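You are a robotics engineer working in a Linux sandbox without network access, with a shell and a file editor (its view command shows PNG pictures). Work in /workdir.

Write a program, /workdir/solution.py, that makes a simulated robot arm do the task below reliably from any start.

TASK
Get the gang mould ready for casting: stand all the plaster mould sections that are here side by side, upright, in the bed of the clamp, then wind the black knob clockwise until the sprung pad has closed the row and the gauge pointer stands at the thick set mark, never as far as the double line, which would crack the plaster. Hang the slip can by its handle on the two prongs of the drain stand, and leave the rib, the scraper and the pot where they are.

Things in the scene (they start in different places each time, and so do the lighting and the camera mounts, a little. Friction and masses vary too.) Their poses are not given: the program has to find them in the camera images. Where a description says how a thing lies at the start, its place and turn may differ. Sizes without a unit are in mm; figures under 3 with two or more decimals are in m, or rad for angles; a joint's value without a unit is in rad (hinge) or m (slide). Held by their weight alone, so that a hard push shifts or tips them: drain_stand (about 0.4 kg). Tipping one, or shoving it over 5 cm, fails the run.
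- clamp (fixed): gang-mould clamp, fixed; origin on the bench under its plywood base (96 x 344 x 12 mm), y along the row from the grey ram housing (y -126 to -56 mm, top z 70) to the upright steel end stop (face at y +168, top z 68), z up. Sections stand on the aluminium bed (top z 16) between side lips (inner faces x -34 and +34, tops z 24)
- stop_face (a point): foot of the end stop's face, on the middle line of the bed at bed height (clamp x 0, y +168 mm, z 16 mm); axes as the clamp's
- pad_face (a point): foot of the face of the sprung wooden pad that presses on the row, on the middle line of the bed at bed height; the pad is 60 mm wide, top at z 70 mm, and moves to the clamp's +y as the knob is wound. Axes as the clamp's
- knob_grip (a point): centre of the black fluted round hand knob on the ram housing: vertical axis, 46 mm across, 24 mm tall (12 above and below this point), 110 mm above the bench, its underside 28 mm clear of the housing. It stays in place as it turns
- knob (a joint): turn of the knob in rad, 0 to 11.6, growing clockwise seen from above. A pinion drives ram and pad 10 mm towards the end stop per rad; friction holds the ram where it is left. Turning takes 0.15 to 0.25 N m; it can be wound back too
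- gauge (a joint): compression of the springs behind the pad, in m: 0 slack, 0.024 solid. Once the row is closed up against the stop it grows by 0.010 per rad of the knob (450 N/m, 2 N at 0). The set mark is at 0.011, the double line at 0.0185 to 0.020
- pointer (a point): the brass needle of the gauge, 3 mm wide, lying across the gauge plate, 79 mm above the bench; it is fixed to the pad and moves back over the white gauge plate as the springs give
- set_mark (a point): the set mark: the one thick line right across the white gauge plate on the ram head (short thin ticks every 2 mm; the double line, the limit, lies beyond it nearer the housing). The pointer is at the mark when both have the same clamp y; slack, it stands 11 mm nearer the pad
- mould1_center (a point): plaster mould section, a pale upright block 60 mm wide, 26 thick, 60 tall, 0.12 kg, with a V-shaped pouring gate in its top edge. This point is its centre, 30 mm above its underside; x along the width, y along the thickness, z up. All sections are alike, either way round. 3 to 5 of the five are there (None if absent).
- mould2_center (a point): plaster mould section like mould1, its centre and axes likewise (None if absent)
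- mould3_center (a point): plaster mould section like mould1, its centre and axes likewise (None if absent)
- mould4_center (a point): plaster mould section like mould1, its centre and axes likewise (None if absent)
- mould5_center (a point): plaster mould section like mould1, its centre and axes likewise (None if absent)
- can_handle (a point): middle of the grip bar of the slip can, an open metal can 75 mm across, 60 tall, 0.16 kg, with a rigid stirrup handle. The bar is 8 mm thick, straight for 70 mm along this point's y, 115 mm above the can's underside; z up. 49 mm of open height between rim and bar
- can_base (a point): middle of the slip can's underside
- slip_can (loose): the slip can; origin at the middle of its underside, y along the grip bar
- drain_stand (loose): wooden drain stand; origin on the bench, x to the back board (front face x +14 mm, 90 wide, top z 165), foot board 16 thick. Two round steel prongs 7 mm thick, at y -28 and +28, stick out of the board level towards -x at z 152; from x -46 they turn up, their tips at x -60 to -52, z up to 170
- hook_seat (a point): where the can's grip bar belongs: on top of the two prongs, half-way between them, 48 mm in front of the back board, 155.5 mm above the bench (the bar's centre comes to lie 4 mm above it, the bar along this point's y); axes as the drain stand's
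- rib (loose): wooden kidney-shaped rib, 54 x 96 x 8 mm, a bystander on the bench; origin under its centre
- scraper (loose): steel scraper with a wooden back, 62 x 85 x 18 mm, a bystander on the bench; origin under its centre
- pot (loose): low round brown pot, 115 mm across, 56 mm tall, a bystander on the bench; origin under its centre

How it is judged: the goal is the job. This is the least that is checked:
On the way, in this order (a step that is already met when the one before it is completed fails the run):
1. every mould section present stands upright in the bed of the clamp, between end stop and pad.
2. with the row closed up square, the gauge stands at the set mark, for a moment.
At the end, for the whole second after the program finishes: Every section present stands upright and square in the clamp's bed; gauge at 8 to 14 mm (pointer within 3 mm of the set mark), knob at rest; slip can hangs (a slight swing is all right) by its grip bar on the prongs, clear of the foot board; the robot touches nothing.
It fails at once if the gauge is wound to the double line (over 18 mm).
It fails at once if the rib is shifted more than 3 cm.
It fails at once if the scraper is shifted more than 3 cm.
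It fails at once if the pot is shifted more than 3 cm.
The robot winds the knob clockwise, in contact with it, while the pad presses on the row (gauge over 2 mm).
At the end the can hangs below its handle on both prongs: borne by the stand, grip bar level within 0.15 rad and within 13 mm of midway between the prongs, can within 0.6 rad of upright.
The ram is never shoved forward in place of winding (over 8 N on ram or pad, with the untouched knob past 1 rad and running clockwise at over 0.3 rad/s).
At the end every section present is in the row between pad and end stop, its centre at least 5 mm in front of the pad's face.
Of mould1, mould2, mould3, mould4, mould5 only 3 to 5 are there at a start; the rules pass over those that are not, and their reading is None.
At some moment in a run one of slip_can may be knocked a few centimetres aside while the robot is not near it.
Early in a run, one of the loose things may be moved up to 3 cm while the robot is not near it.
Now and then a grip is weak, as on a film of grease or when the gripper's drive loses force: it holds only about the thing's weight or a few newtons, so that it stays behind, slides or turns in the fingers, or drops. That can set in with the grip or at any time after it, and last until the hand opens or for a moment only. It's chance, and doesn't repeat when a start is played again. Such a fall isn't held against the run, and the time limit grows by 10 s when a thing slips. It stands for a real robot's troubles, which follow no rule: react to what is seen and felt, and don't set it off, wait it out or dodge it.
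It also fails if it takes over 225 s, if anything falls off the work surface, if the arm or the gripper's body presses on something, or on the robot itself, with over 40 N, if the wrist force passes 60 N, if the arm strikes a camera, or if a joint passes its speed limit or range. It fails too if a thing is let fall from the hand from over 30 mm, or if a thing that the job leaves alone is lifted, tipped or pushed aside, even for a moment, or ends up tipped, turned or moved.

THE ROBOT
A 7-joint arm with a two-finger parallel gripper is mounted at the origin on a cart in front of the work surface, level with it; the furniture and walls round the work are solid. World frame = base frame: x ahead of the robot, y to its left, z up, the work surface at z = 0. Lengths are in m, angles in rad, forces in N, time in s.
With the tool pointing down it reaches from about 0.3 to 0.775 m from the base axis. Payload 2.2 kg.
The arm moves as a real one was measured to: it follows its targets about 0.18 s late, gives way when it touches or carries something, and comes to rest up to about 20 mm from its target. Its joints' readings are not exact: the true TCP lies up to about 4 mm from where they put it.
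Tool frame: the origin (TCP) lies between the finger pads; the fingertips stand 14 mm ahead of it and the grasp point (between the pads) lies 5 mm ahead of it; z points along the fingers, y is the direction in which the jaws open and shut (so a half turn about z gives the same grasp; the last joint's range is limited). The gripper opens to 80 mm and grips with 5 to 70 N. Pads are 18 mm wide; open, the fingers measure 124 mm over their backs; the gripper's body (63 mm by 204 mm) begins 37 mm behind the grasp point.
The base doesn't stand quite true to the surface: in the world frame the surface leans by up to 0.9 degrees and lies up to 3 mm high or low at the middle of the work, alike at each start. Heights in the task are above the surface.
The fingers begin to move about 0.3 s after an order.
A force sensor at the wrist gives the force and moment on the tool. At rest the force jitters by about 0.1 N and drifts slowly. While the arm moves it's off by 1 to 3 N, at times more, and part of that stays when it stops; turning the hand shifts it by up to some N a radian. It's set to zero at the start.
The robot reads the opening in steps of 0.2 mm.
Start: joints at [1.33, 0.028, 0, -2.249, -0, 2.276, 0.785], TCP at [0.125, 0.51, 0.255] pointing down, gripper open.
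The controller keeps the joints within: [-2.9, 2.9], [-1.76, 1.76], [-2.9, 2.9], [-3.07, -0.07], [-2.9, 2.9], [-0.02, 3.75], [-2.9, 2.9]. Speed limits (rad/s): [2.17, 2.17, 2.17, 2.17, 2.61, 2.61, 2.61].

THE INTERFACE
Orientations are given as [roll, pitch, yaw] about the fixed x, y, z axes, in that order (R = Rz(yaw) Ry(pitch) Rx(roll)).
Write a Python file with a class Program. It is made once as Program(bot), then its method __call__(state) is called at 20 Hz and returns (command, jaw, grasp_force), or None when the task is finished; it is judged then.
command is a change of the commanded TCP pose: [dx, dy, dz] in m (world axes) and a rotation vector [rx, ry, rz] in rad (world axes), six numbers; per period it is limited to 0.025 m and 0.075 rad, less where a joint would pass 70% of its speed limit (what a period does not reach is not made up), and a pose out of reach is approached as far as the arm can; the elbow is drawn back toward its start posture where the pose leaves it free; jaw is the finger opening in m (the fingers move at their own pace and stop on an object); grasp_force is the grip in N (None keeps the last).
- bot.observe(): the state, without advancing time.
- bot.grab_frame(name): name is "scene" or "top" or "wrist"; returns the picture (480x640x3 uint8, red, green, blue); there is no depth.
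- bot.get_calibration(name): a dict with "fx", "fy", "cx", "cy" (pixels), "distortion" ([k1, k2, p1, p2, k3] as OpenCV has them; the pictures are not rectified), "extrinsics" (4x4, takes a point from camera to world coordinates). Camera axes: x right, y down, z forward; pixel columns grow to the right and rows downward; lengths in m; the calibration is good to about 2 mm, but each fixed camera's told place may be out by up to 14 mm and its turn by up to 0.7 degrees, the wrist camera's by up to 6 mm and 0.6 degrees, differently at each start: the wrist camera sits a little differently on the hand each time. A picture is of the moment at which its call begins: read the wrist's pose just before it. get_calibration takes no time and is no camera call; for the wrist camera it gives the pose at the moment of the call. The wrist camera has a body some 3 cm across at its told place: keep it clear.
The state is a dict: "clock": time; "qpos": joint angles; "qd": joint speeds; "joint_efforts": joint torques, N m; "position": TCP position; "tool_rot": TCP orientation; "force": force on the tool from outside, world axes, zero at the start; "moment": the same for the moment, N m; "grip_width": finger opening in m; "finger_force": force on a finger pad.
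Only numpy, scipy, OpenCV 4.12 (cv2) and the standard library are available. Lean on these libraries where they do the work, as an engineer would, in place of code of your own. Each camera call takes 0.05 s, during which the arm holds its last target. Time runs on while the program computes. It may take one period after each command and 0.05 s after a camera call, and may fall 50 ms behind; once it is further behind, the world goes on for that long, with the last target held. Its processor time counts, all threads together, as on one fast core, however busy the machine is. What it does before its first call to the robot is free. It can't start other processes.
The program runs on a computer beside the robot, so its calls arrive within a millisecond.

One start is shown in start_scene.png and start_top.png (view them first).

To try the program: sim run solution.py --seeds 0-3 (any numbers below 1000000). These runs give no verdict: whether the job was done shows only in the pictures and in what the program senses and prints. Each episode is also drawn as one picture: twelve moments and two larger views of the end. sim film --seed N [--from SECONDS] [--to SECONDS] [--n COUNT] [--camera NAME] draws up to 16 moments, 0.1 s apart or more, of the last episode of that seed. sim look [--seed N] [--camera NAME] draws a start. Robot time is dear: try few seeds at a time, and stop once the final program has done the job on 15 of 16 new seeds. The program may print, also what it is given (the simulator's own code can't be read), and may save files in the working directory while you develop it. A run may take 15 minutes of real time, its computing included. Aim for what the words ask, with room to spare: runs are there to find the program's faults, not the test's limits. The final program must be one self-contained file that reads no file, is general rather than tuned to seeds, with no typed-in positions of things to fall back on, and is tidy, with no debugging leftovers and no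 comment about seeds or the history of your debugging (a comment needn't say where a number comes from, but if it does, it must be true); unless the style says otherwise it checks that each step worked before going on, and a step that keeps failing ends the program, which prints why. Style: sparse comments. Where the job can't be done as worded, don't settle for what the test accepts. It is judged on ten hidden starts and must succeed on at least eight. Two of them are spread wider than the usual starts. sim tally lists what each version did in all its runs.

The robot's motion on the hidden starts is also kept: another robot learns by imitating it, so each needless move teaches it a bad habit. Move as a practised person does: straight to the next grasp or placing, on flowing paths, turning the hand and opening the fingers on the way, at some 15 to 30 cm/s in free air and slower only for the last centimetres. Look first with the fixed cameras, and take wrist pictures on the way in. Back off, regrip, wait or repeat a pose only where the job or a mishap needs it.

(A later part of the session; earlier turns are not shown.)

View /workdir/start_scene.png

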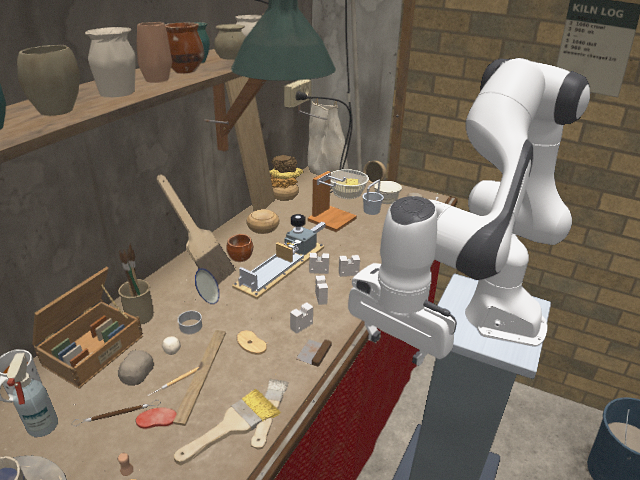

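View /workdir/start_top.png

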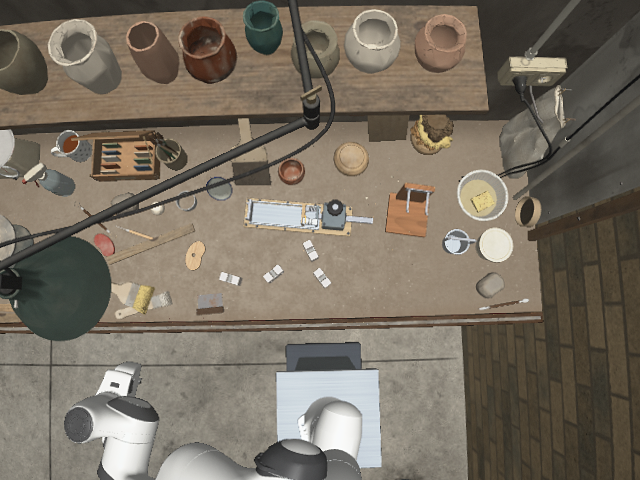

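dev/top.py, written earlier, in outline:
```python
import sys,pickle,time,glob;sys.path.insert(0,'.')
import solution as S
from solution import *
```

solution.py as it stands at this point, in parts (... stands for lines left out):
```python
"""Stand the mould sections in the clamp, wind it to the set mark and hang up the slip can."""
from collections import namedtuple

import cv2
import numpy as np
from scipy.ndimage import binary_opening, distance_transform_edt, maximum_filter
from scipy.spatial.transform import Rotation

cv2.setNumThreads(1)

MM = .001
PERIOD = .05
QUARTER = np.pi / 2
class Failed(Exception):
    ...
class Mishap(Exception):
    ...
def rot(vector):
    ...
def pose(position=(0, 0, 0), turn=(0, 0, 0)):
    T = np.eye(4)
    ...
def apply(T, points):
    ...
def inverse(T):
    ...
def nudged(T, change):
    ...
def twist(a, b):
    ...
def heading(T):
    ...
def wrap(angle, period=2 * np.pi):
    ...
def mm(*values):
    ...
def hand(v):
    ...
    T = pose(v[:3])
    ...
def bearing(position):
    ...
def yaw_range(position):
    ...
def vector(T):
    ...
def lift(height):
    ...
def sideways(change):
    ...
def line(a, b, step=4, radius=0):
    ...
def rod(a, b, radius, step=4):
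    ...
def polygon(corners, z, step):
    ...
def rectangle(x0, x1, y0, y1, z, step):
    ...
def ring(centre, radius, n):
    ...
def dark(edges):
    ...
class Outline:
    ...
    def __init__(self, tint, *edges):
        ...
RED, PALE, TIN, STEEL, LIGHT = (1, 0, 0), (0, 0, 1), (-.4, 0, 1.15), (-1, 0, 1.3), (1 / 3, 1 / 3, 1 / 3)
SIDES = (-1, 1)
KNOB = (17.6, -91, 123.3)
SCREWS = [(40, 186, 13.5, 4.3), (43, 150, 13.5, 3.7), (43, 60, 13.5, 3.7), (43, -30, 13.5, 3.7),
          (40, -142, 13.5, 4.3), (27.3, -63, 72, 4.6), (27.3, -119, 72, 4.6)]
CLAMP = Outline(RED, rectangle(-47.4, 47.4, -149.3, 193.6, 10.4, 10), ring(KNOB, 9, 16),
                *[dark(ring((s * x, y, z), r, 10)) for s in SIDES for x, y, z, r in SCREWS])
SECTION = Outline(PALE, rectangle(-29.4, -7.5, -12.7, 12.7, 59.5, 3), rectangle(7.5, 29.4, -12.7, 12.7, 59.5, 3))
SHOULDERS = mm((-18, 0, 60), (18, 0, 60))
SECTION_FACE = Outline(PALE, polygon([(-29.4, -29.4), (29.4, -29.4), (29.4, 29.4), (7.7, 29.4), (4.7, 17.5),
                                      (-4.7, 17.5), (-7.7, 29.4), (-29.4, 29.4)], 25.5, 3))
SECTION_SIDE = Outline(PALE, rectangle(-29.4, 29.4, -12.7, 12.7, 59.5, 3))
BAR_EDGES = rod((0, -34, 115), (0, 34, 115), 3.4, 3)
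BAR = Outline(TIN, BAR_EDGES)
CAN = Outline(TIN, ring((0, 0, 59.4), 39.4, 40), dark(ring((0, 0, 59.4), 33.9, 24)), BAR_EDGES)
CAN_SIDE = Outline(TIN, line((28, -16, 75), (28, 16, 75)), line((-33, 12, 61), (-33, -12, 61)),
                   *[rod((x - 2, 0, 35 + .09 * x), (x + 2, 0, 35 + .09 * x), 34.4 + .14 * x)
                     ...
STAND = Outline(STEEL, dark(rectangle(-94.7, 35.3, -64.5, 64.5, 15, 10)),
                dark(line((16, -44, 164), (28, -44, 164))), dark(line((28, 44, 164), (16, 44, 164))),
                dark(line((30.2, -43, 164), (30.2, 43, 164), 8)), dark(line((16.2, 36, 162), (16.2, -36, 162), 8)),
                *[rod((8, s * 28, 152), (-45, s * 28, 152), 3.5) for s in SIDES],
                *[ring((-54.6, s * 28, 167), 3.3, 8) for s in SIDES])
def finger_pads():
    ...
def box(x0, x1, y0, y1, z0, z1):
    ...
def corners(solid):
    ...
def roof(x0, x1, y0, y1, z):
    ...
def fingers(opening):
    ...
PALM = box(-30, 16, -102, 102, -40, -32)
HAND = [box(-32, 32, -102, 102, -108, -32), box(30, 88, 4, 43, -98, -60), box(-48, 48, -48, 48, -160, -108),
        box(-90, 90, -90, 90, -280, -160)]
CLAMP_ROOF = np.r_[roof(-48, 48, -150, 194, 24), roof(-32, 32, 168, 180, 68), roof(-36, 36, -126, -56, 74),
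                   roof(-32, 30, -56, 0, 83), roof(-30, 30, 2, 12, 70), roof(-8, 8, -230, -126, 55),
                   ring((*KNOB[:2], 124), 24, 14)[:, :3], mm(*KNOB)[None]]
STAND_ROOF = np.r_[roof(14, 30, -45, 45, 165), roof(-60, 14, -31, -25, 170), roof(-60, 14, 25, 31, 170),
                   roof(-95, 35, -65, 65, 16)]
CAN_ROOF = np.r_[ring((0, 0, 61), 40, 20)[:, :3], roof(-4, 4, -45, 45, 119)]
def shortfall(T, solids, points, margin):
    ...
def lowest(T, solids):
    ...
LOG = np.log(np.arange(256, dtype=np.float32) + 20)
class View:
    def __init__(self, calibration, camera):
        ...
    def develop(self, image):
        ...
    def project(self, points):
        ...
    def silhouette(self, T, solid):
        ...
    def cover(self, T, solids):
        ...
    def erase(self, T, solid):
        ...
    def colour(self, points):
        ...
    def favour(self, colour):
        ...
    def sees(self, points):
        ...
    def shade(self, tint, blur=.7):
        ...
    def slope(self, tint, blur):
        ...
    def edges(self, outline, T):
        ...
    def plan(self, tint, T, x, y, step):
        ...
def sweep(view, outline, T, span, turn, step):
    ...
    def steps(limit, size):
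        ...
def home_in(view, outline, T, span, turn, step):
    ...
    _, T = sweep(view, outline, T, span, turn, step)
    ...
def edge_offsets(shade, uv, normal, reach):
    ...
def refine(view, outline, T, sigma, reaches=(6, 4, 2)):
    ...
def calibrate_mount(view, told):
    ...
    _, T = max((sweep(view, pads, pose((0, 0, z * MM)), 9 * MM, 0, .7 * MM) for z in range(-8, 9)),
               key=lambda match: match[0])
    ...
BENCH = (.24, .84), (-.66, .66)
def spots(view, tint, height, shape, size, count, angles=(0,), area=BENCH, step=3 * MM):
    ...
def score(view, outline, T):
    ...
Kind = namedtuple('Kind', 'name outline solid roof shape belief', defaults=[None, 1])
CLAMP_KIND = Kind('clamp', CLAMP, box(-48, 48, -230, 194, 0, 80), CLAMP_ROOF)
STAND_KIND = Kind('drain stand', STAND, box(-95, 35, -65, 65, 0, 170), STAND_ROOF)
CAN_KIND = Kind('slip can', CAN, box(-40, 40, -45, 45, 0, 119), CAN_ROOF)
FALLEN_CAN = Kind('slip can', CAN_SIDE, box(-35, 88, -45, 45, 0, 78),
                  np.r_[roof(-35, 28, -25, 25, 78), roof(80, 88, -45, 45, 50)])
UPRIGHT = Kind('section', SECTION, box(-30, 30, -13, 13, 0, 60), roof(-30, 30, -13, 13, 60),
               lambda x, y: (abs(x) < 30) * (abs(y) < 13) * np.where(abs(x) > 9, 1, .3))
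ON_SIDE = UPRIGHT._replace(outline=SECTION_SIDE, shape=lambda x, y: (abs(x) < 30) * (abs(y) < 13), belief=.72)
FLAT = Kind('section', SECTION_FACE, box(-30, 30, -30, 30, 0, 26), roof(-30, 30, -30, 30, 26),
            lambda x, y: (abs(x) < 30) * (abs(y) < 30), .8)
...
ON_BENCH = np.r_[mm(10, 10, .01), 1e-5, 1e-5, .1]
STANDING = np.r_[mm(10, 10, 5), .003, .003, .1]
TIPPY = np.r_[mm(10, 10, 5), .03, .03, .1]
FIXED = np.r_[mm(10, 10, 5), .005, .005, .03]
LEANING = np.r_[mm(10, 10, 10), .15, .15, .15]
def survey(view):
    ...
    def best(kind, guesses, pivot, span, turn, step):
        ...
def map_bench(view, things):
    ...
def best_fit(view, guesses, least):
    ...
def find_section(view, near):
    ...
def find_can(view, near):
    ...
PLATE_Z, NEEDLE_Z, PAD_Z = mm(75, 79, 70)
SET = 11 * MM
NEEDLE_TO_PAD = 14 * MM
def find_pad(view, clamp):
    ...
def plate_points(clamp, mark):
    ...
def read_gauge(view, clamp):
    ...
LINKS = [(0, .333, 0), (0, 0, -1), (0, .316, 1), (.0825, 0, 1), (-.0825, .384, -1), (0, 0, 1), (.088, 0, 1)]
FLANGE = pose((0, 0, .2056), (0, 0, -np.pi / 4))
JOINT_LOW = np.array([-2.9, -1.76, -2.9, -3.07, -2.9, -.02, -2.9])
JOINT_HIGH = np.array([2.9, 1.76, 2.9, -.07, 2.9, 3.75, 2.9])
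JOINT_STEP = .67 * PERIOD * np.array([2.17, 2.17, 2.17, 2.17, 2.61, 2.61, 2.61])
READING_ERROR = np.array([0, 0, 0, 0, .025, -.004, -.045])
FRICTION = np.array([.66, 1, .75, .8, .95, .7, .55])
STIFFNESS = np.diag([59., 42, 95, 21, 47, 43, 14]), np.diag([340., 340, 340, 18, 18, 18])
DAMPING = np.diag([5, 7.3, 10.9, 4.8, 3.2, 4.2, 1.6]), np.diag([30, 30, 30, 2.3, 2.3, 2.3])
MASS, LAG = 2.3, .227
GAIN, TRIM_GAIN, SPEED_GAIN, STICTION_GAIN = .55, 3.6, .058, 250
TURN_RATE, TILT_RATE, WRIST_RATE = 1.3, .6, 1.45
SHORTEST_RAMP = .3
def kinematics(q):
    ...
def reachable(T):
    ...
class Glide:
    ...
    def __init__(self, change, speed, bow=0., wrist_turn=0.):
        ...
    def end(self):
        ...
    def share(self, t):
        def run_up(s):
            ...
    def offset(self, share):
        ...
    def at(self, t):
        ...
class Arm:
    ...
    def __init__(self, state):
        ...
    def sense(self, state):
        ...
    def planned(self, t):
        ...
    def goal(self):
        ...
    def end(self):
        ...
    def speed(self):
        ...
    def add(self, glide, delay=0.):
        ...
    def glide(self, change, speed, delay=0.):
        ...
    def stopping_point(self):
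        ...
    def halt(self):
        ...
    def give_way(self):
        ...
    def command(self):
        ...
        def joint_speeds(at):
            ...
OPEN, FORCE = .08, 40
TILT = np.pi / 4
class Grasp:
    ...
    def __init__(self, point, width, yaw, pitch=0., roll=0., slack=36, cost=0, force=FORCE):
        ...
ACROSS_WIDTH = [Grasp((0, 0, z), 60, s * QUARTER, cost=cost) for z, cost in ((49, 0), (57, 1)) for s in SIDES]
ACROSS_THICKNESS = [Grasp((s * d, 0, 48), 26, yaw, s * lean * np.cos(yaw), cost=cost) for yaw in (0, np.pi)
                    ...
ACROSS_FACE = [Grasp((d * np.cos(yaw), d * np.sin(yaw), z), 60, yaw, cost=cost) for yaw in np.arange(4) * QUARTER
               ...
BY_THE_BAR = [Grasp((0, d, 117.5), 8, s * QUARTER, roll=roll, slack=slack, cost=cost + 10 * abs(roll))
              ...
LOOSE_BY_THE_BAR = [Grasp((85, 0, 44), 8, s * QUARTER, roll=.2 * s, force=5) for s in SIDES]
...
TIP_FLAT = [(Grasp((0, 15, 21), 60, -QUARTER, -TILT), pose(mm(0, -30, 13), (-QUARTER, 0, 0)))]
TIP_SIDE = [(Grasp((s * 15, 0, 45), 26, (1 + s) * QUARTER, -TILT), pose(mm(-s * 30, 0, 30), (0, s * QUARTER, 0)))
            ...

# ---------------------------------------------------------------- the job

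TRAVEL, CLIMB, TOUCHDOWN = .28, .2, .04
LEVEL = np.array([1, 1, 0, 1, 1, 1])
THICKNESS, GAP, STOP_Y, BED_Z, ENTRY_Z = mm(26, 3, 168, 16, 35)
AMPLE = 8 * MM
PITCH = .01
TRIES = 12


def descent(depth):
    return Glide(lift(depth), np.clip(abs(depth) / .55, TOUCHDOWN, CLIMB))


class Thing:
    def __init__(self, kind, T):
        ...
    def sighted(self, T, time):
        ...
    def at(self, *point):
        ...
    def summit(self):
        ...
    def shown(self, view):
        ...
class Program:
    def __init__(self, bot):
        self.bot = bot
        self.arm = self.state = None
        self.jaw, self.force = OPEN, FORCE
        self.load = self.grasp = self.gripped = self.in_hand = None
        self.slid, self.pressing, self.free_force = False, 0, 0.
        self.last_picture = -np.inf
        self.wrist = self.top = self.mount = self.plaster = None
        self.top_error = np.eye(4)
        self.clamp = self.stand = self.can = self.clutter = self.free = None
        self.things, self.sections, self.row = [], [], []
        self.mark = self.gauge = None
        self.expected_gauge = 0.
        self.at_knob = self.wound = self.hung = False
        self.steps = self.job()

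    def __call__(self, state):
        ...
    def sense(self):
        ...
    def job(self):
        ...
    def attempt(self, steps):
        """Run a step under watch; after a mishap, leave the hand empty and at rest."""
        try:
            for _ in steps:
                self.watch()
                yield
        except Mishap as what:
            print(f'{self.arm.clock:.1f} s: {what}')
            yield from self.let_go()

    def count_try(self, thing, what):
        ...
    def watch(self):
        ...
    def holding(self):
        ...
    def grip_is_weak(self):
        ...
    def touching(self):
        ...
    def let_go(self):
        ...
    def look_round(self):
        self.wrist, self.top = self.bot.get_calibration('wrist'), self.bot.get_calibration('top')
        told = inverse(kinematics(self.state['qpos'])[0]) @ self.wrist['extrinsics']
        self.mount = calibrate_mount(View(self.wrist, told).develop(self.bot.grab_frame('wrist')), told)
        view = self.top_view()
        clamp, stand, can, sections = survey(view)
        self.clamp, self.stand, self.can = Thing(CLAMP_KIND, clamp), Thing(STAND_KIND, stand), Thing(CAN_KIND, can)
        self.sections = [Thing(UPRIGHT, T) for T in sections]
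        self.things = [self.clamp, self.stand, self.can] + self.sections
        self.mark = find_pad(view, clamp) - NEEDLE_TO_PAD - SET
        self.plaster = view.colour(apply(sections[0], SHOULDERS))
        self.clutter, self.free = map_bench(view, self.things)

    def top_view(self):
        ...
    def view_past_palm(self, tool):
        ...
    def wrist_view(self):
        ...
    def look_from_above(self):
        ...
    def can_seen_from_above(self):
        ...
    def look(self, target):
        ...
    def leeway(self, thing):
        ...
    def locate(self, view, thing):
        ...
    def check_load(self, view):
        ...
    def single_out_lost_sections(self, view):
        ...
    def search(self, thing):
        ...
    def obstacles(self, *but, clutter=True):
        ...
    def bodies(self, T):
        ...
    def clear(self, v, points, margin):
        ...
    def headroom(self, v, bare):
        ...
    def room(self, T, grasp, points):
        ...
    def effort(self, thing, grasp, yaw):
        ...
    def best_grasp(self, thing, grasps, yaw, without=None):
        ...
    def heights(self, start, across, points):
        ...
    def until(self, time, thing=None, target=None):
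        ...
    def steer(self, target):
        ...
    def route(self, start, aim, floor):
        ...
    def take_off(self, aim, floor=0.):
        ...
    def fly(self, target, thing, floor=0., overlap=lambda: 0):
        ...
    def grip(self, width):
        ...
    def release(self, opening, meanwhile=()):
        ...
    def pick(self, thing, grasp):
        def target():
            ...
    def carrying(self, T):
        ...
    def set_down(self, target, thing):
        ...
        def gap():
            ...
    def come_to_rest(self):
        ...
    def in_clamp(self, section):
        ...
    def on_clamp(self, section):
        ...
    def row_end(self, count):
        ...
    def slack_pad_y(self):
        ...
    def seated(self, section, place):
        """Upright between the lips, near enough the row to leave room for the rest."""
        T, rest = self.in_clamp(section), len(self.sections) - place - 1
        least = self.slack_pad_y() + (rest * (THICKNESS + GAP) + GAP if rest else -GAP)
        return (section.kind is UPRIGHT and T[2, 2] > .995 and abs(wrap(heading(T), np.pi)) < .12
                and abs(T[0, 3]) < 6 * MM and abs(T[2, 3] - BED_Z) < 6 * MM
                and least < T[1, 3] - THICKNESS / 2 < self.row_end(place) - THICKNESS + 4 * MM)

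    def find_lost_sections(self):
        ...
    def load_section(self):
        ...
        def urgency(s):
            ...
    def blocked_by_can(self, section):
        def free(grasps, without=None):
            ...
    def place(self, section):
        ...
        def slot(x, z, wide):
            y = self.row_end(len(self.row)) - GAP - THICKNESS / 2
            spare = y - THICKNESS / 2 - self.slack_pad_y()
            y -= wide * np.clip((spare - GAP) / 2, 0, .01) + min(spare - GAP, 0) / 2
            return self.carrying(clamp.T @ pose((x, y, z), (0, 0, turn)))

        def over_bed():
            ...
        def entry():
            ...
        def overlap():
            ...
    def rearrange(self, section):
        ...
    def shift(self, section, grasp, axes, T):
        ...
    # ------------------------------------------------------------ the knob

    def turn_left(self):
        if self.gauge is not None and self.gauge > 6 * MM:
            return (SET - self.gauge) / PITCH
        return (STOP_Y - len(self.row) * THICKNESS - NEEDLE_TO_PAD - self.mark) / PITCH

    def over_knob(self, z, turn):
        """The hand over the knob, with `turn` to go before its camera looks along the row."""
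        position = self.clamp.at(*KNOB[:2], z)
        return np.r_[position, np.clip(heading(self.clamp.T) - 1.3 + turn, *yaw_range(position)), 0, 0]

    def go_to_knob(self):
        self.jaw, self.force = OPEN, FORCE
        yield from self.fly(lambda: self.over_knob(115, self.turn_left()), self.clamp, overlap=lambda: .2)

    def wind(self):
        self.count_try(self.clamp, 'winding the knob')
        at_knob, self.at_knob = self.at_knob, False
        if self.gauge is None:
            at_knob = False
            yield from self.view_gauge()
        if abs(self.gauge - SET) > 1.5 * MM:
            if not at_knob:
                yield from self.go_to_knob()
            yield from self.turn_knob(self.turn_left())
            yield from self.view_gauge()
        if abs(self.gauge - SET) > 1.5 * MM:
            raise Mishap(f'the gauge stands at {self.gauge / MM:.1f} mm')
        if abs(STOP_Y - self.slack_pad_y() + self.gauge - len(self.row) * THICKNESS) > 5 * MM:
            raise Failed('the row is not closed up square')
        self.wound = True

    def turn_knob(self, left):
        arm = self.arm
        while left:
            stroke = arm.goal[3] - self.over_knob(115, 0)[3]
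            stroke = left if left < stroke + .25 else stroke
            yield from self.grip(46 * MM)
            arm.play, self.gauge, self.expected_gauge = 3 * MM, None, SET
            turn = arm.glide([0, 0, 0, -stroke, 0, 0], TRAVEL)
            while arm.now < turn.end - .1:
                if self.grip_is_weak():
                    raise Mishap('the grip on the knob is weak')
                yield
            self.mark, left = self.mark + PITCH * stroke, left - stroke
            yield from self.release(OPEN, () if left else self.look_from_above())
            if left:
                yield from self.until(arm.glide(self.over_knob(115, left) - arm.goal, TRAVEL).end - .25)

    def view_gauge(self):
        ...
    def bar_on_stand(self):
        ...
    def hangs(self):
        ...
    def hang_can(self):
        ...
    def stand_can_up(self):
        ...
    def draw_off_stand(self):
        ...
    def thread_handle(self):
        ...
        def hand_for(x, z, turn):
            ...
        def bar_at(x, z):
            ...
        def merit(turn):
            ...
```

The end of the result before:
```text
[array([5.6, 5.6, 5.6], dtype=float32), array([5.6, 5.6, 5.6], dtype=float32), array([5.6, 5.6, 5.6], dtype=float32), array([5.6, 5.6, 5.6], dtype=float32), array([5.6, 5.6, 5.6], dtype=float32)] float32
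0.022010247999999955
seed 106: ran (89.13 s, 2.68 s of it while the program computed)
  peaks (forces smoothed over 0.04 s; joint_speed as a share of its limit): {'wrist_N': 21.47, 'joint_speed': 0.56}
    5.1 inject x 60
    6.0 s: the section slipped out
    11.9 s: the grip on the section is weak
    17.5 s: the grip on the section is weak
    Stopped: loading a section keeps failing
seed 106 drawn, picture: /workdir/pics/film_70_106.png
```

```bash
cd /workdir && python3 dev/show.py 106 phases | grep -v "grip\|release" | head -70;  python3 dev/show.py 106 notes 5 90 search; python3 dev/show.py 106 pics 6 60 search,locate
```

View /workdir/dev/m.png

```text
0.28  [-0. -0.  0.]
0.33 load_section/pick/fly [-0.  0. -0.]
4.23 load_section/place/fly [-0.1 -0.8  0.2]
4.68 load_section/place/until [-1.5 -1.1  1.3]
5.48 load_section/place/set_down [-0.2 -2.2  1.2]
6.73 load_section/find_lost_sections/search/fly [ -4.2  -0.4 -21.9]
7.33 load_section/find_lost_sections/search/until [-2.5 -2.1  5.7]
8.26 load_section/rearrange/shift/pick/fly [ 3.6  1.6 -0.5]
10.04 load_section/rearrange/shift/fly [-0.5  0.9  1. ]
11.94 let_go [ 2.2 -0.2  0.3]
12.99 load_section/find_lost_sections/search/fly [-0.6  0.5  1. ]
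13.84 load_section/find_lost_sections/search/until [-0.9  1.6 -0.9]
14.42 load_section/pick/fly [ 1.3 -0.1 -1.7]
17.32 load_section/place/fly [-0.3 -0.4  0.6]
17.48 let_go [-0.4 -0.3  0.6]
18.57 load_section/pick/fly [-0.3 -0.6 -0.7]
19.68 load_section/place/fly [ 0.8 -0.  -0.4]
21.57 load_section/place/set_down [ 0.4  2.  -0.7]
23.02 load_section/pick/fly [-0.5  0.  -1.4]
26.28 load_section/place/fly [-0.  -0.4  0.4]
28.48 load_section/place/set_down [ 1.3 -0.1 -0.1]
29.98 load_section/pick/fly [-0.4 -0.2 -1.1]
33.46 load_section/place/fly [-0.1 -0.4  0.2]
35.31 load_section/place/set_down [-2.6 -1.   1.4]
36.96 load_section/pick/fly [-0.9 -0.2 -0.2]
40.48 load_section/place/fly [-0.6 -0.6  0.8]
43.58 load_section/place/set_down [ 0.1 -1.  -0.2]
45.22 load_section/rearrange/shift/pick/fly [-1.5 -0.  -2.2]
47.82 load_section/rearrange/shift/fly [-0.2  0.1  0.4]
49.42 load_section/rearrange/shift/set_down [ 1.3  0.1 -1. ]
50.07 load_section/rearrange/shift/until [ 0.1  0.1 -1.3]
50.47 load_section/find_lost_sections/search/fly [-1.3 -0.1 -2.3]
51.27 load_section/find_lost_sections/search/until [-0.3  0.   2.6]
51.87 load_section/pick/fly [ 1.2  1.1 -1.8]
54.72 load_section/place/fly [-0.1 -0.9 -0.5]
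55.59 load_section/rearrange/shift/pick/fly [-3.4  2.3  1. ]
59.01 load_section/rearrange/shift/fly [-0.4 -0.3  0.3]
62.81 load_section/rearrange/shift/set_down [-1.8  1.  -3.1]
63.86 load_section/find_lost_sections/search/fly [-0.8 -0.2 -1.3]
65.71 load_section/find_lost_sections/search/until [0.1 1.3 0.3]
66.23 load_section/rearrange/shift/pick/fly [ 0.5 -1.1  0.6]
69.72 load_section/rearrange/shift/fly [-0.9 -0.4 -0.3]
73.52 load_section/rearrange/shift/set_down [-2.1  1.4 -3.6]
74.57 load_section/find_lost_sections/search/fly [-0.9 -0.1 -1.7]
76.42 load_section/find_lost_sections/search/until [0.  1.3 0.3]
76.94 load_section/rearrange/shift/pick/fly [ 0.5 -1.1  0.6]
80.43 load_section/rearrange/shift/fly [-0.8 -0.4 -0.2]
84.23 load_section/rearrange/shift/set_down [-2.   1.3 -3.6]
85.28 load_section/find_lost_sections/search/fly [-1.  -0.1 -1.9]
87.13 load_section/find_lost_sections/search/until [-0.   1.3  0.3]
87.43  [ 0.3 -0.4  0.6]
7.68 search section56 [662.4 218.7  12.1] [  0.   -0.  -86.3] 0.89 tcp [654.9 184.  149.4] 
14.24 search section56 [540.8 162.4  -5.2] [  0.1   0.  731.4] 1.0 tcp [558.8 134.7 148.9] 
51.67 search section56 [512.2 159.4  -5.2] [   0.1    0.  1514.1] 1.0 tcp [540.  156.5 150.5] 
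66.01 search section56 [509.9 160.   -5.7] [  -0.1    0.1 1518.3] 1.0 tcp [508.  129.2 145.4] 
76.72 search section56 [509.5 160.3  -5.9] [  -0.     0.1 1522. ] 1.0 tcp [507.7 129.6 145.1] 
87.43 search section60 [509.3 161.3  -5.8] [  -0.     0.1 1522.4] 0.93 tcp [507.5 130.3 145. ]
```

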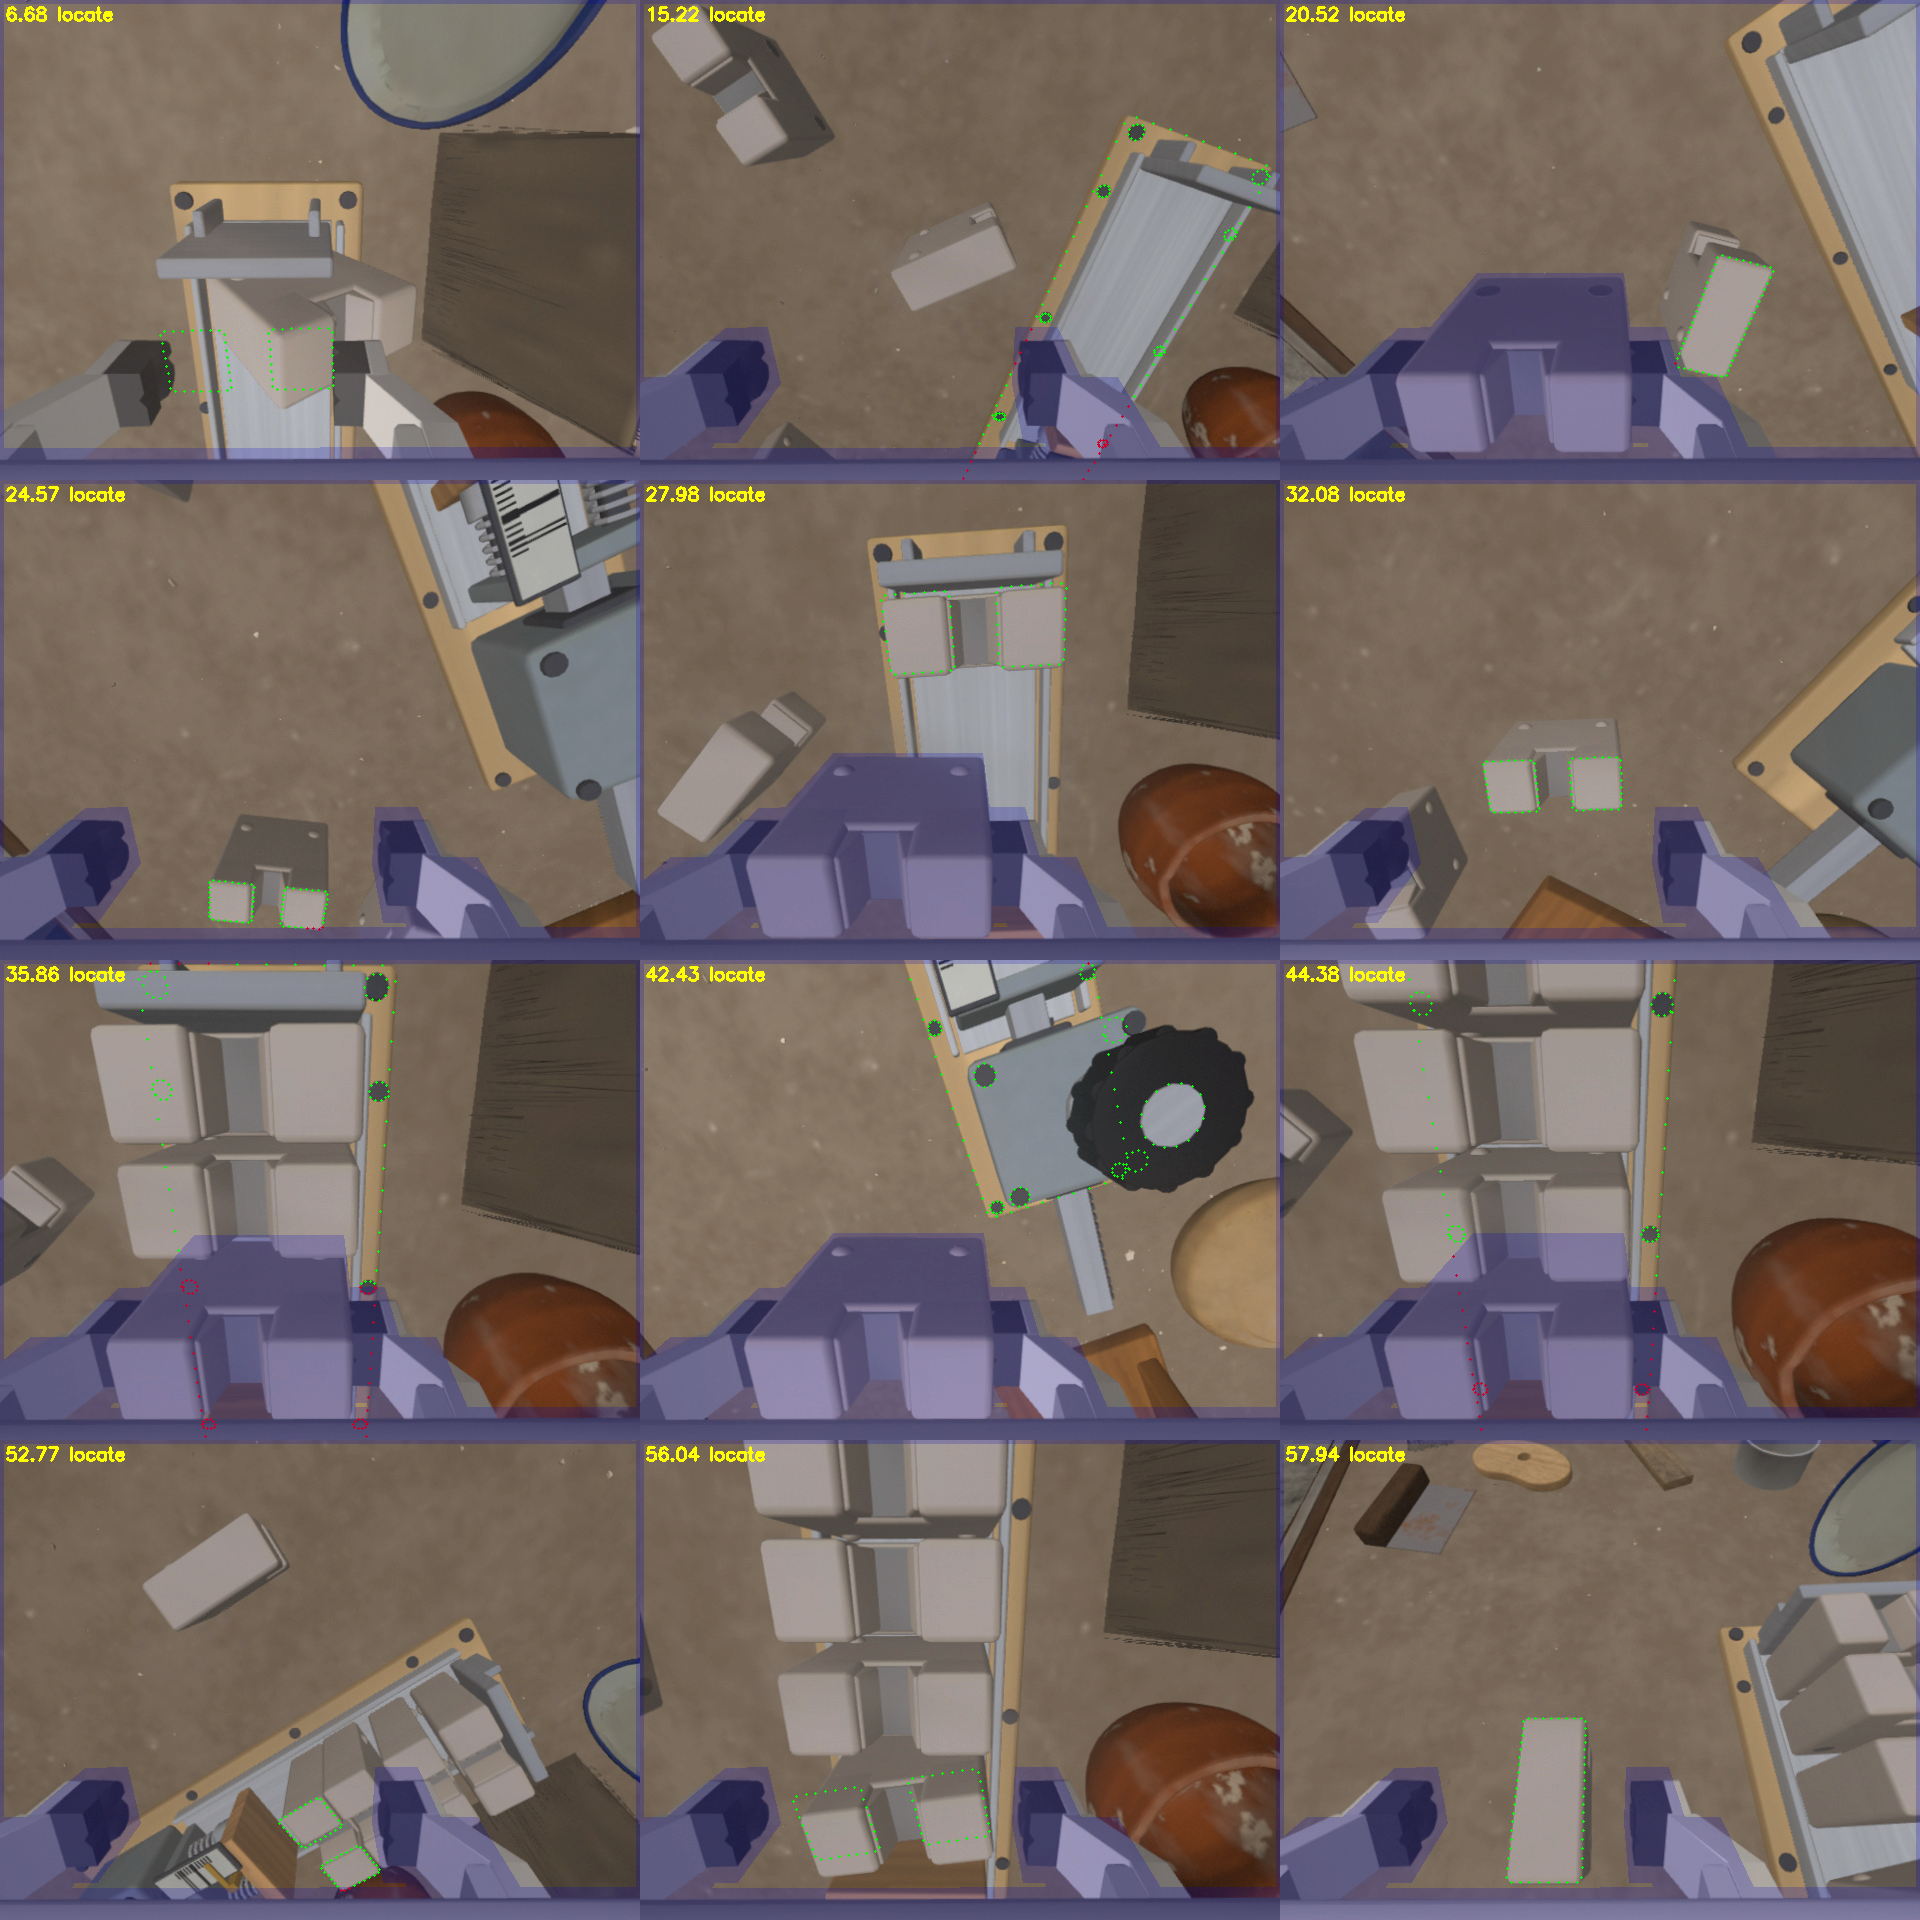

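```bash
cd /workdir && python3 dev/show.py 106 notes 44 56 locate,search | grep -v clamp; python3 - <<'E'
exec(open('dev/ed.py').read())
rep("""        self.plaster = view.colour(apply(sections[0], SHOULDERS))
""","")
rep("self.wrist = self.top = self.mount = self.plaster = None\n        self.top_error = np.eye(4)","self.wrist = self.top = self.mount = None\n        self.top_error, self.plaster = np.eye(4), np.zeros(3)")
rep("TRIES = 12","TRIES, MISHAPS_IN_A_ROW = 20, 6")
rep("""                yield
        except Mishap as what:
            print(f'{self.arm.clock:.1f} s: {what}')
            yield from self.let_go()
""","""                yield
            self.mishaps = 0
        except Mishap as what:
            print(f'{self.arm.clock:.1f} s: {what}')
            yield from self.let_go()
            self.mishaps += 1
            if self.mishaps > MISHAPS_IN_A_ROW:
                raise Failed(f'{what}, after {MISHAPS_IN_A_ROW} mishaps in a row')
""")
rep("        self.last_picture = -np.inf\n","        self.last_picture, self.mishaps = -np.inf, 0\n")
save()
E
```

```text
46.12 locate s3 [540.5 162.8  -5.9] [   -0.     -0.7 -2413.5] 0.84 tcp [603.6 146.4 113.9] 
46.12 locate s2 [659.5 219.7  11.3] [   0.7    2.5 3129.9] 0.77 tcp [603.6 146.4 113.9] 
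46.47 locate s3 [540.7 162.5  -5.1] [   -0.2    -0.8 -2411.8] 1.0 tcp [550.9 159.8 109.9] 
46.77 locate s3 [540.6 162.6  -5. ] [   -0.3    -0.9 -2409.7] 1.0 tcp [539.3 161.8 100.1] 
47.07 locate s3 [540.6 162.9  -4.5] [   -0.2    -0.8 -2409.1] 0.98 tcp [538.5 163.8  74.2] 
51.67 search section56 [512.2 159.4  -5.2] [   0.1    0.  1514.1] 1.0 tcp [540.  156.5 150.5] 
52.77 locate s1 [655.7 128.5  15.3] [    3.2     2.8 -3130.6] 0.58 tcp [582.6 147.1 139.8] 
53.37 locate s1 [657.3 128.6  13.3] [   3.1    2.8 3118.5] 0.95 tcp [635.  133.6 132.4] 
53.37 locate s0 [658.7 189.2  12.6] [   1.     2.2 3127.3] 0.95 tcp [635.  133.6 132.4] 
53.72 locate s1 [658.1 129.   13.9] [   3.1    2.8 3118. ] 0.77 tcp [652.8 129.5 117.6] 
53.72 locate s4 [656.8 155.3  11.8] [ -2.   -2.5 -12.1] 0.92 tcp [652.8 129.5 117.6] 
54.02 locate s1 [658.5 129.6  14.5] [   3.     2.9 3118.5] 0.77 tcp [655.8 128.8  91.5]
```

```bash
cd /workdir && python3 - <<'E'
import sys,pickle,numpy as np
sys.path.insert(0,'.')
import solution as S
for r in (100,101,102,103,104,105,106,107,6,20,0,12,19,14,9,5,11,23,21,10,3,2):
    log,notes=pickle.load(open(f'data/run{r}.pkl','rb'));out=[];prev=''
    for l in log:
        if 'place/release' in l['stack'] and 'place/release' not in prev:
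            n=min(notes,key=lambda n:abs(n['t']-l['st']['clock']));out.append((S.inverse(n['clamp'])@l['pose'])[:2,3]*1000)
        prev=l['stack']
    g=[n['a'][0][0]*1000+25 for n in notes if n['tag']=='gauge' and n['a'][0] and abs(n['a'][0][1])<.002]
    y=np.array([181]+[o[1] for o in out]);print(r,'gaps',np.round(-np.diff(y)-26,1),'x',np.round([o[0] for o in out],1),'pad',np.round(g[:1],1),'last face',round(y[-1]-13,1))
E
```

```text
100 gaps [3.4 2.9 4.9] x [-0.9 -0.8  0.8] pad [13.5] last face 78.8
101 gaps [2.7 4.1 3.8 1.2 2.4] x [-1.1 -0.1 -0.8 -0.3 -0.5] pad [5.3] last face 23.8
102 gaps [3.4 3.4 3.  5.5] x [-1.  -0.7 -0.8 -0.5] pad [10.] last face 48.8
103 gaps [2.4 3.1 5.2 3.2 3.3] x [-1.2 -0.5 -0.8  0.  -0.3] pad [12.] last face 20.8
104 gaps [2.4 2.5 4.3] x [-0.6 -0.6 -0.7] pad [4.8] last face 80.8
105 gaps [38.3  3.2  5.9  2.7] x [-0.7  0.  -0.5 -0.8] pad [6.2] last face 14.0
106 gaps [  3.4   6.5   3.    6.1 -30.7] x [-0.   0.3  2.1  0.4  1.2] pad [12.7] last face 49.9
107 gaps [3.1 2.9 3.6 3.4] x [-0.6 -1.  -0.8 -0.5] pad [7.8] last face 51.1
6 gaps [3.6 2.1 3.7 3.8 2.4] x [-1.2 -0.6 -0.2 -0.8 -0.5] pad [9.5] last face 22.4
20 gaps [2.2 5.3 5.7] x [-0.3 -0.3 -0.1] pad [6.2] last face 76.8
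0 gaps [4.  0.9 3.8 3.6 2.1] x [-0.9 -1.2 -1.1 -0.7 -0.2] pad [11.5] last face 23.6
12 gaps [2.7 3.5 2.9 2.7 4.9] x [-1.5 -1.3 -1.1 -0.5 -0.7] pad [6.] last face 21.3
19 gaps [2.2 2.8 4.  5.1] x [-1.2 -1.2 -1.2 -0.4] pad [4.8] last face 49.9
14 gaps [4.5 2.5 4.3 0.9 5.1] x [-0.5 -0.7 -0.6 -0.7  1.1] pad [9.2] last face 20.6
9 gaps [1.6 2.9 3.4 4.3] x [-1.2 -0.9 -0.5  0.4] pad [8.] last face 51.7
5 gaps [2.7 2.6 1.8 5.1 3.1] x [-0.7 -1.1 -0.9 -1.  -0.3] pad [2.2] last face 22.6
11 gaps [1.3 1.8 0.2 6.4 4.8] x [-2.3 -1.4 -0.2  0.3 -0.7] pad [3.2] last face 23.5
23 gaps [ 4.8  2.8 -0.   1.9  3.4] x [-0.5 -0.6 -0.4 -0.3 -0.6] pad [10.] last face 25.1
21 gaps [2.  4.9 3. ] x [-0.3 -0.3 -0.7] pad [9.8] last face 80.1
10 gaps [2.7 4.2 4.9] x [-1.4  0.2 -1.2] pad [7.8] last face 78.2
3 gaps [0.3 7.1 1.8 5.5 2.8] x [-0.3 -0.2 -0.4 -0.8 -0.3] pad [2.5] last face 20.4
2 gaps [1.6 2.9 3.  2.9 5.2] x [-0.3 -0.  -0.3 -0.5  0.6] pad [9.] last face 22.4
```

```bash
cd /workdir && python3 - <<'E'
exec(open('dev/ed.py').read())
rep("""            y = self.row_end(len(self.row)) - GAP - THICKNESS / 2
            spare = y - THICKNESS / 2 - self.slack_pad_y()
            y -= wide * np.clip((spare - GAP) / 2, 0, .01) + min(spare - GAP, 0) / 2
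""","""            end, rest = self.row_end(len(self.row)), len(self.sections) - len(self.row)
            space = end - self.slack_pad_y()
            gap = min(GAP, (space - rest * THICKNESS) / (rest + 1))
            y = end - THICKNESS / 2 - gap - wide * np.clip((space - THICKNESS) / 2 - gap, 0, .01)
""")
rep("(rest * (THICKNESS + GAP) + GAP if rest else -GAP)","(rest * THICKNESS + (rest + 1) * GAP / 2 if rest else -GAP)")
save()
E
time sim look --seed 300 --camera top; python3 -c "
import cv2,glob,os
f=max(glob.glob('pics/*'),key=os.path.getmtime);print(f,cv2.imread(f).shape)"
```

```text
picture: /workdir/pics/look_8.png
pics/look_8.png (480, 640, 3)

real	0m3.578s
user	0m0.043s
sys	0m0.000s
```

```bash
cd /workdir && mkdir -p data/tops && for s in $(seq 200 289); do f=$(sim look --seed $s --camera top | awk '{print $2}'); mv $f data/tops/$s.png; done; cat > dev/sv.py <<'E'
import sys,pickle,glob;sys.path.insert(0,'.');sys.path.insert(0,'dev')
from top import *
c,_=pickle.load(open('data/start0.pkl','rb'))['top'];rows=[];allp=[]
for f in sorted(glob.glob('data/tops/*.png')):
    v=View(c,c['extrinsics']).develop(cv2.imread(f)[...,::-1].copy())
    try: cl,st,can,secs=survey(v)
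    except Failed as e: print(f,e);continue
    bl=[refine(v,SECTION,T,ON_BENCH,(2,1))[0] for T in spots(v,PALE,.06,UPRIGHT.shape,42,10,np.arange(15)*np.pi/15)]
    sc=np.array([score(v,SECTION,T) for T in bl])
    r=[int(f[-7:-4]),len(secs),sc[sc>.7].min(),sc[sc<=.7].max(),score(v,CLAMP,cl),score(v,STAND,st),score(v,CAN,can),score(v,BAR,can),*cl[:2,3],heading(cl),*st[:2,3],heading(st),*can[:2,3],find_pad(v,cl)]
    rows.append(r);allp+=[T[:2,3] for T in secs]
R=np.array(rows);np.set_printoptions(precision=3,suppress=True,linewidth=200)
names='seed n true false clamp stand can bar cx cy ch sx sy sh canx cany pad'.split()
for i,n in enumerate(names[1:],1):
    o=R[:,i].argsort();print(n,[(int(R[k,0]),round(float(R[k,i]),3)) for k in [*o[:3],*o[-3:]]])
allp=np.array(allp);print(allp.min(0),allp.max(0))
E
python3 dev/sv.py
```

```text
n [(200, 3.0), (201, 3.0), (203, 3.0), (280, 5.0), (287, 5.0), (285, 5.0)]
true [(282, 0.823), (247, 0.846), (231, 0.865), (216, 0.978), (210, 0.981), (214, 0.981)]
false [(253, 0.437), (251, 0.45), (219, 0.46), (220, 0.567), (261, 0.612), (225, 0.635)]
clamp [(223, 0.463), (201, 0.465), (244, 0.494), (267, 0.734), (230, 0.736), (205, 0.756)]
stand [(208, 0.783), (217, 0.809), (231, 0.82), (243, 0.944), (244, 0.944), (239, 0.957)]
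can [(279, 0.422), (283, 0.457), (281, 0.459), (245, 0.757), (273, 0.773), (232, 0.785)]
bar [(279, 0.177), (283, 0.221), (218, 0.245), (265, 0.86), (232, 0.905), (233, 0.923)]
cx [(235, 0.528), (206, 0.536), (254, 0.537), (274, 0.668), (217, 0.682), (276, 0.698)]
cy [(205, -0.035), (226, -0.034), (213, -0.03), (256, 0.195), (229, 0.196), (270, 0.212)]
ch [(264, -0.219), (283, -0.216), (267, -0.203), (214, 0.181), (219, 0.196), (230, 0.201)]
sx [(261, 0.481), (247, 0.487), (230, 0.49), (289, 0.67), (240, 0.695), (242, 0.711)]
sy [(265, -0.384), (234, -0.368), (230, -0.367), (279, -0.21), (236, -0.203), (239, -0.201)]
sh [(261, -0.525), (263, -0.512), (251, -0.507), (234, 0.084), (240, 0.087), (265, 0.088)]
canx [(273, 0.332), (247, 0.336), (280, 0.337), (229, 0.519), (230, 0.522), (242, 0.539)]
cany [(285, -0.421), (233, -0.421), (214, -0.416), (261, -0.228), (263, -0.206), (219, -0.198)]
pad [(288, 0.002), (208, 0.002), (250, 0.002), (257, 0.014), (268, 0.014), (246, 0.015)]
[ 0.324 -0.316] [0.58  0.413]
```

```bash
cd /workdir && cat > dev/sv2.py <<'E'
import sys,pickle,glob;sys.path.insert(0,'.');sys.path.insert(0,'dev')
from top import *
c,_=pickle.load(open('data/start0.pkl','rb'))['top'];rows=[]
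for f in sorted(glob.glob('data/tops/*.png')):
    v=View(c,c['extrinsics']).develop(cv2.imread(f)[...,::-1].copy());k=int(f[-7:-4])
    cl,st,can,secs=survey(v);p=Program(None);p.clamp,p.stand,p.can=Thing(CLAMP_KIND,cl),Thing(STAND_KIND,st),Thing(CAN_KIND,can)
    p.sections=[Thing(UPRIGHT,T) for T in secs];p.things=[p.clamp,p.stand,p.can]+p.sections;p.clutter=np.zeros((0,3))
    slot=p.clamp.at(0,152,65);hook=p.stand.at(-33,0,185);knob=p.clamp.at(*KNOB[:2],115)
    blocked=0
    for s in p.sections:
        p.things=[p.clamp,p.stand,p.can,s];blocked+=p.best_grasp(s,ACROSS_WIDTH,1.5)[0]<0
    p.things=[p.clamp,p.stand,p.can];r,g=p.best_grasp(p.can,BY_THE_BAR,-1.4)
    ks=np.linalg.norm(apply(st,STAND_ROOF[STAND_ROOF[:,2]>.14])[:,:2]-knob[:2],axis=1).min()
    rows.append([k,np.hypot(*slot[:2]),np.hypot(*hook[:2]),ks,blocked,r,g.cost if g else 99,reachable(hand(np.r_[slot,heading(cl)+QUARTER,0,0])),np.linalg.norm(can[:2,3]-st[:2,3])])
R=np.array(rows)
for i,n in enumerate('slot hook knob-stand blocked canroom cancost reach can-stand'.split(),1):
    o=R[:,i].argsort();print(n,[(int(R[k,0]),round(float(R[k,i]),3)) for k in [*o[:4],*o[-5:]]])
print((R[:,4]>0).sum())
E
python3 dev/sv2.py
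```

```text
slot [(247, 0.575), (244, 0.575), (282, 0.584), (206, 0.585), (202, 0.708), (217, 0.711), (215, 0.712), (249, 0.725), (256, 0.725)]
hook [(239, 0.53), (227, 0.546), (280, 0.566), (261, 0.567), (285, 0.696), (245, 0.698), (251, 0.7), (242, 0.715), (240, 0.718)]
knob-stand [(213, 0.12), (240, 0.129), (241, 0.137), (276, 0.142), (256, 0.357), (233, 0.357), (286, 0.38), (270, 0.396), (273, 0.404)]
blocked [(200, 0.0), (201, 0.0), (202, 0.0), (203, 0.0), (285, 0.0), (286, 0.0), (287, 0.0), (233, 1.0), (209, 1.0)]
canroom [(281, 0.004), (200, 0.008), (202, 0.008), (201, 0.008), (285, 0.008), (286, 0.008), (287, 0.008), (288, 0.008), (289, 0.008)]
cancost [(200, 0.0), (201, 0.0), (202, 0.0), (203, 0.0), (220, 3.0), (230, 3.0), (204, 3.0), (278, 3.0), (271, 5.5)]
reach [(200, 1.0), (201, 1.0), (202, 1.0), (203, 1.0), (285, 1.0), (286, 1.0), (287, 1.0), (288, 1.0), (289, 1.0)]
can-stand [(230, 0.13), (261, 0.135), (239, 0.137), (283, 0.137), (275, 0.268), (214, 0.289), (245, 0.297), (248, 0.297), (285, 0.301)]
2
```

```bash
cd /workdir && python3 - <<'E'
exec(open('dev/ed.py').read())
rep("from scipy.ndimage import binary_opening, distance_transform_edt, maximum_filter","from scipy.ndimage import binary_opening, distance_transform_edt, label, maximum_filter")
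between("    def over_knob(self, z, turn):","    def wind(self):","""    def over_knob(self, z, turn):
        \"\"\"The hand over the knob, with `turn` to go to the end of a stroke.\"\"\"
        low, high = self.stroke_yaws
        return np.r_[self.clamp.at(*KNOB[:2], z), np.clip(low + turn, low, high), 0, 0]

    def plan_strokes(self):
        \"\"\"The widest turn of the hand that is clear of the neighbours; at best it ends looking along the row.\"\"\"
        position, points = self.clamp.at(*KNOB[:2], KNOB_Z), self.obstacles(self.clamp, clutter=False)
        low, high = yaw_range(position)
        yaws = np.linspace(max(low, heading(self.clamp.T) - 1.3) - OVERRUN, high, 40)
        runs, count = label([self.clear(np.r_[position, yaw, 0, 0], points, 4 * MM) for yaw in yaws])
        free = yaws[runs == np.bincount(runs)[1:].argmax() + 1] if count else [0]
        if np.ptp(free) < 2 * OVERRUN:
            raise Failed('there is no room to turn the knob')
        self.stroke_yaws = free[0] + OVERRUN, free[-1]

    def go_to_knob(self):
        self.jaw, self.force = OPEN, FORCE
        self.plan_strokes()
        yield from self.fly(lambda: self.over_knob(KNOB_Z, self.turn_left()), self.clamp, overlap=lambda: .2)

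""")
rep("""            stroke = arm.goal[3] - self.over_knob(115, 0)[3]
            stroke = left if left < stroke + .25 else stroke
""","""            stroke = arm.goal[3] - self.stroke_yaws[0]
            stroke = left if left < stroke + OVERRUN else stroke
""")
rep("self.over_knob(115, left)","self.over_knob(KNOB_Z, left)")
rep("PITCH = .01\n","PITCH, KNOB_Z, OVERRUN = .01, 115, .25\n")
rep("self.mark = self.gauge = None\n","self.mark = self.gauge = self.stroke_yaws = None\n")
save()
E
sed -n '/    def load_section/,/gate = /p;/# -* the knob/,/# -* the can/p' solution.py
```

```text
    def load_section(self):
        if any(s.lost for s in self.sections):
            yield from self.find_lost_sections()
        waiting = [s for s in self.sections if s not in self.row]
        if not waiting:
            yield from self.go_to_knob()
            for section in self.row:
                section.lost = section.unchecked
            self.at_knob = not any(s.lost for s in self.row)
            return
        gate = self.clamp.at(-80, self.row_end(len(self.row)) / MM, 0)
    # ------------------------------------------------------------ the knob

    def turn_left(self):
        if self.gauge is not None and self.gauge > 6 * MM:
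            return (SET - self.gauge) / PITCH
        return (STOP_Y - len(self.row) * THICKNESS - NEEDLE_TO_PAD - self.mark) / PITCH

    def over_knob(self, z, turn):
        """The hand over the knob, with `turn` to go to the end of a stroke."""
        low, high = self.stroke_yaws
        return np.r_[self.clamp.at(*KNOB[:2], z), np.clip(low + turn, low, high), 0, 0]

    def plan_strokes(self):
        """The widest turn of the hand that is clear of the neighbours; at best it ends looking along the row."""
        position, points = self.clamp.at(*KNOB[:2], KNOB_Z), self.obstacles(self.clamp, clutter=False)
        low, high = yaw_range(position)
        yaws = np.linspace(max(low, heading(self.clamp.T) - 1.3) - OVERRUN, high, 40)
        runs, count = label([self.clear(np.r_[position, yaw, 0, 0], points, 4 * MM) for yaw in yaws])
        free = yaws[runs == np.bincount(runs)[1:].argmax() + 1] if count else [0]
        if np.ptp(free) < 2 * OVERRUN:
            raise Failed('there is no room to turn the knob')
        self.stroke_yaws = free[0] + OVERRUN, free[-1]

    def go_to_knob(self):
        self.jaw, self.force = OPEN, FORCE
        self.plan_strokes()
        yield from self.fly(lambda: self.over_knob(KNOB_Z, self.turn_left()), self.clamp, overlap=lambda: .2)

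    def wind(self):
        self.count_try(self.clamp, 'winding the knob')
        at_knob, self.at_knob = self.at_knob, False
        if self.gauge is None:
            at_knob = False
            yield from self.view_gauge()
        if abs(self.gauge - SET) > 1.5 * MM:
            if not at_knob:
                yield from self.go_to_knob()
            yield from self.turn_knob(self.turn_left())
            yield from self.view_gauge()
        if abs(self.gauge - SET) > 1.5 * MM:
            raise Mishap(f'the gauge stands at {self.gauge / MM:.1f} mm')
        if abs(STOP_Y - self.slack_pad_y() + self.gauge - len(self.row) * THICKNESS) > 5 * MM:
            raise Failed('the row is not closed up square')
        self.wound = True

    def turn_knob(self, left):
        arm = self.arm
        while left:
            stroke = arm.goal[3] - self.stroke_yaws[0]
            stroke = left if left < stroke + OVERRUN else stroke
            yield from self.grip(46 * MM)
            arm.play, self.gauge, self.expected_gauge = 3 * MM, None, SET
            turn = arm.glide([0, 0, 0, -stroke, 0, 0], TRAVEL)
            while arm.now < turn.end - .1:
                if self.grip_is_weak():
                    raise Mishap('the grip on the knob is weak')
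                yield
            self.mark, left = self.mark + PITCH * stroke, left - stroke
            yield from self.release(OPEN, () if left else self.look_from_above())
            if left:
                yield from self.until(arm.glide(self.over_knob(KNOB_Z, left) - arm.goal, TRAVEL).end - .25)

    def view_gauge(self):
        """Rise over the knob until the gauge can be read."""
        arm = self.arm
        self.take_off(self.over_knob(290, 0))
        while self.gauge is None:
            if arm.now > arm.end + .8:
                raise Mishap('the gauge cannot be read')
            if arm.now > arm.end or self.wrist_view().sees(plate_points(self.clamp.T, self.mark + 2 * MM)).all():
                self.look(self.clamp)
            if self.gauge is None:
                yield
        arm.halt()

    # ------------------------------------------------------------ the can
```

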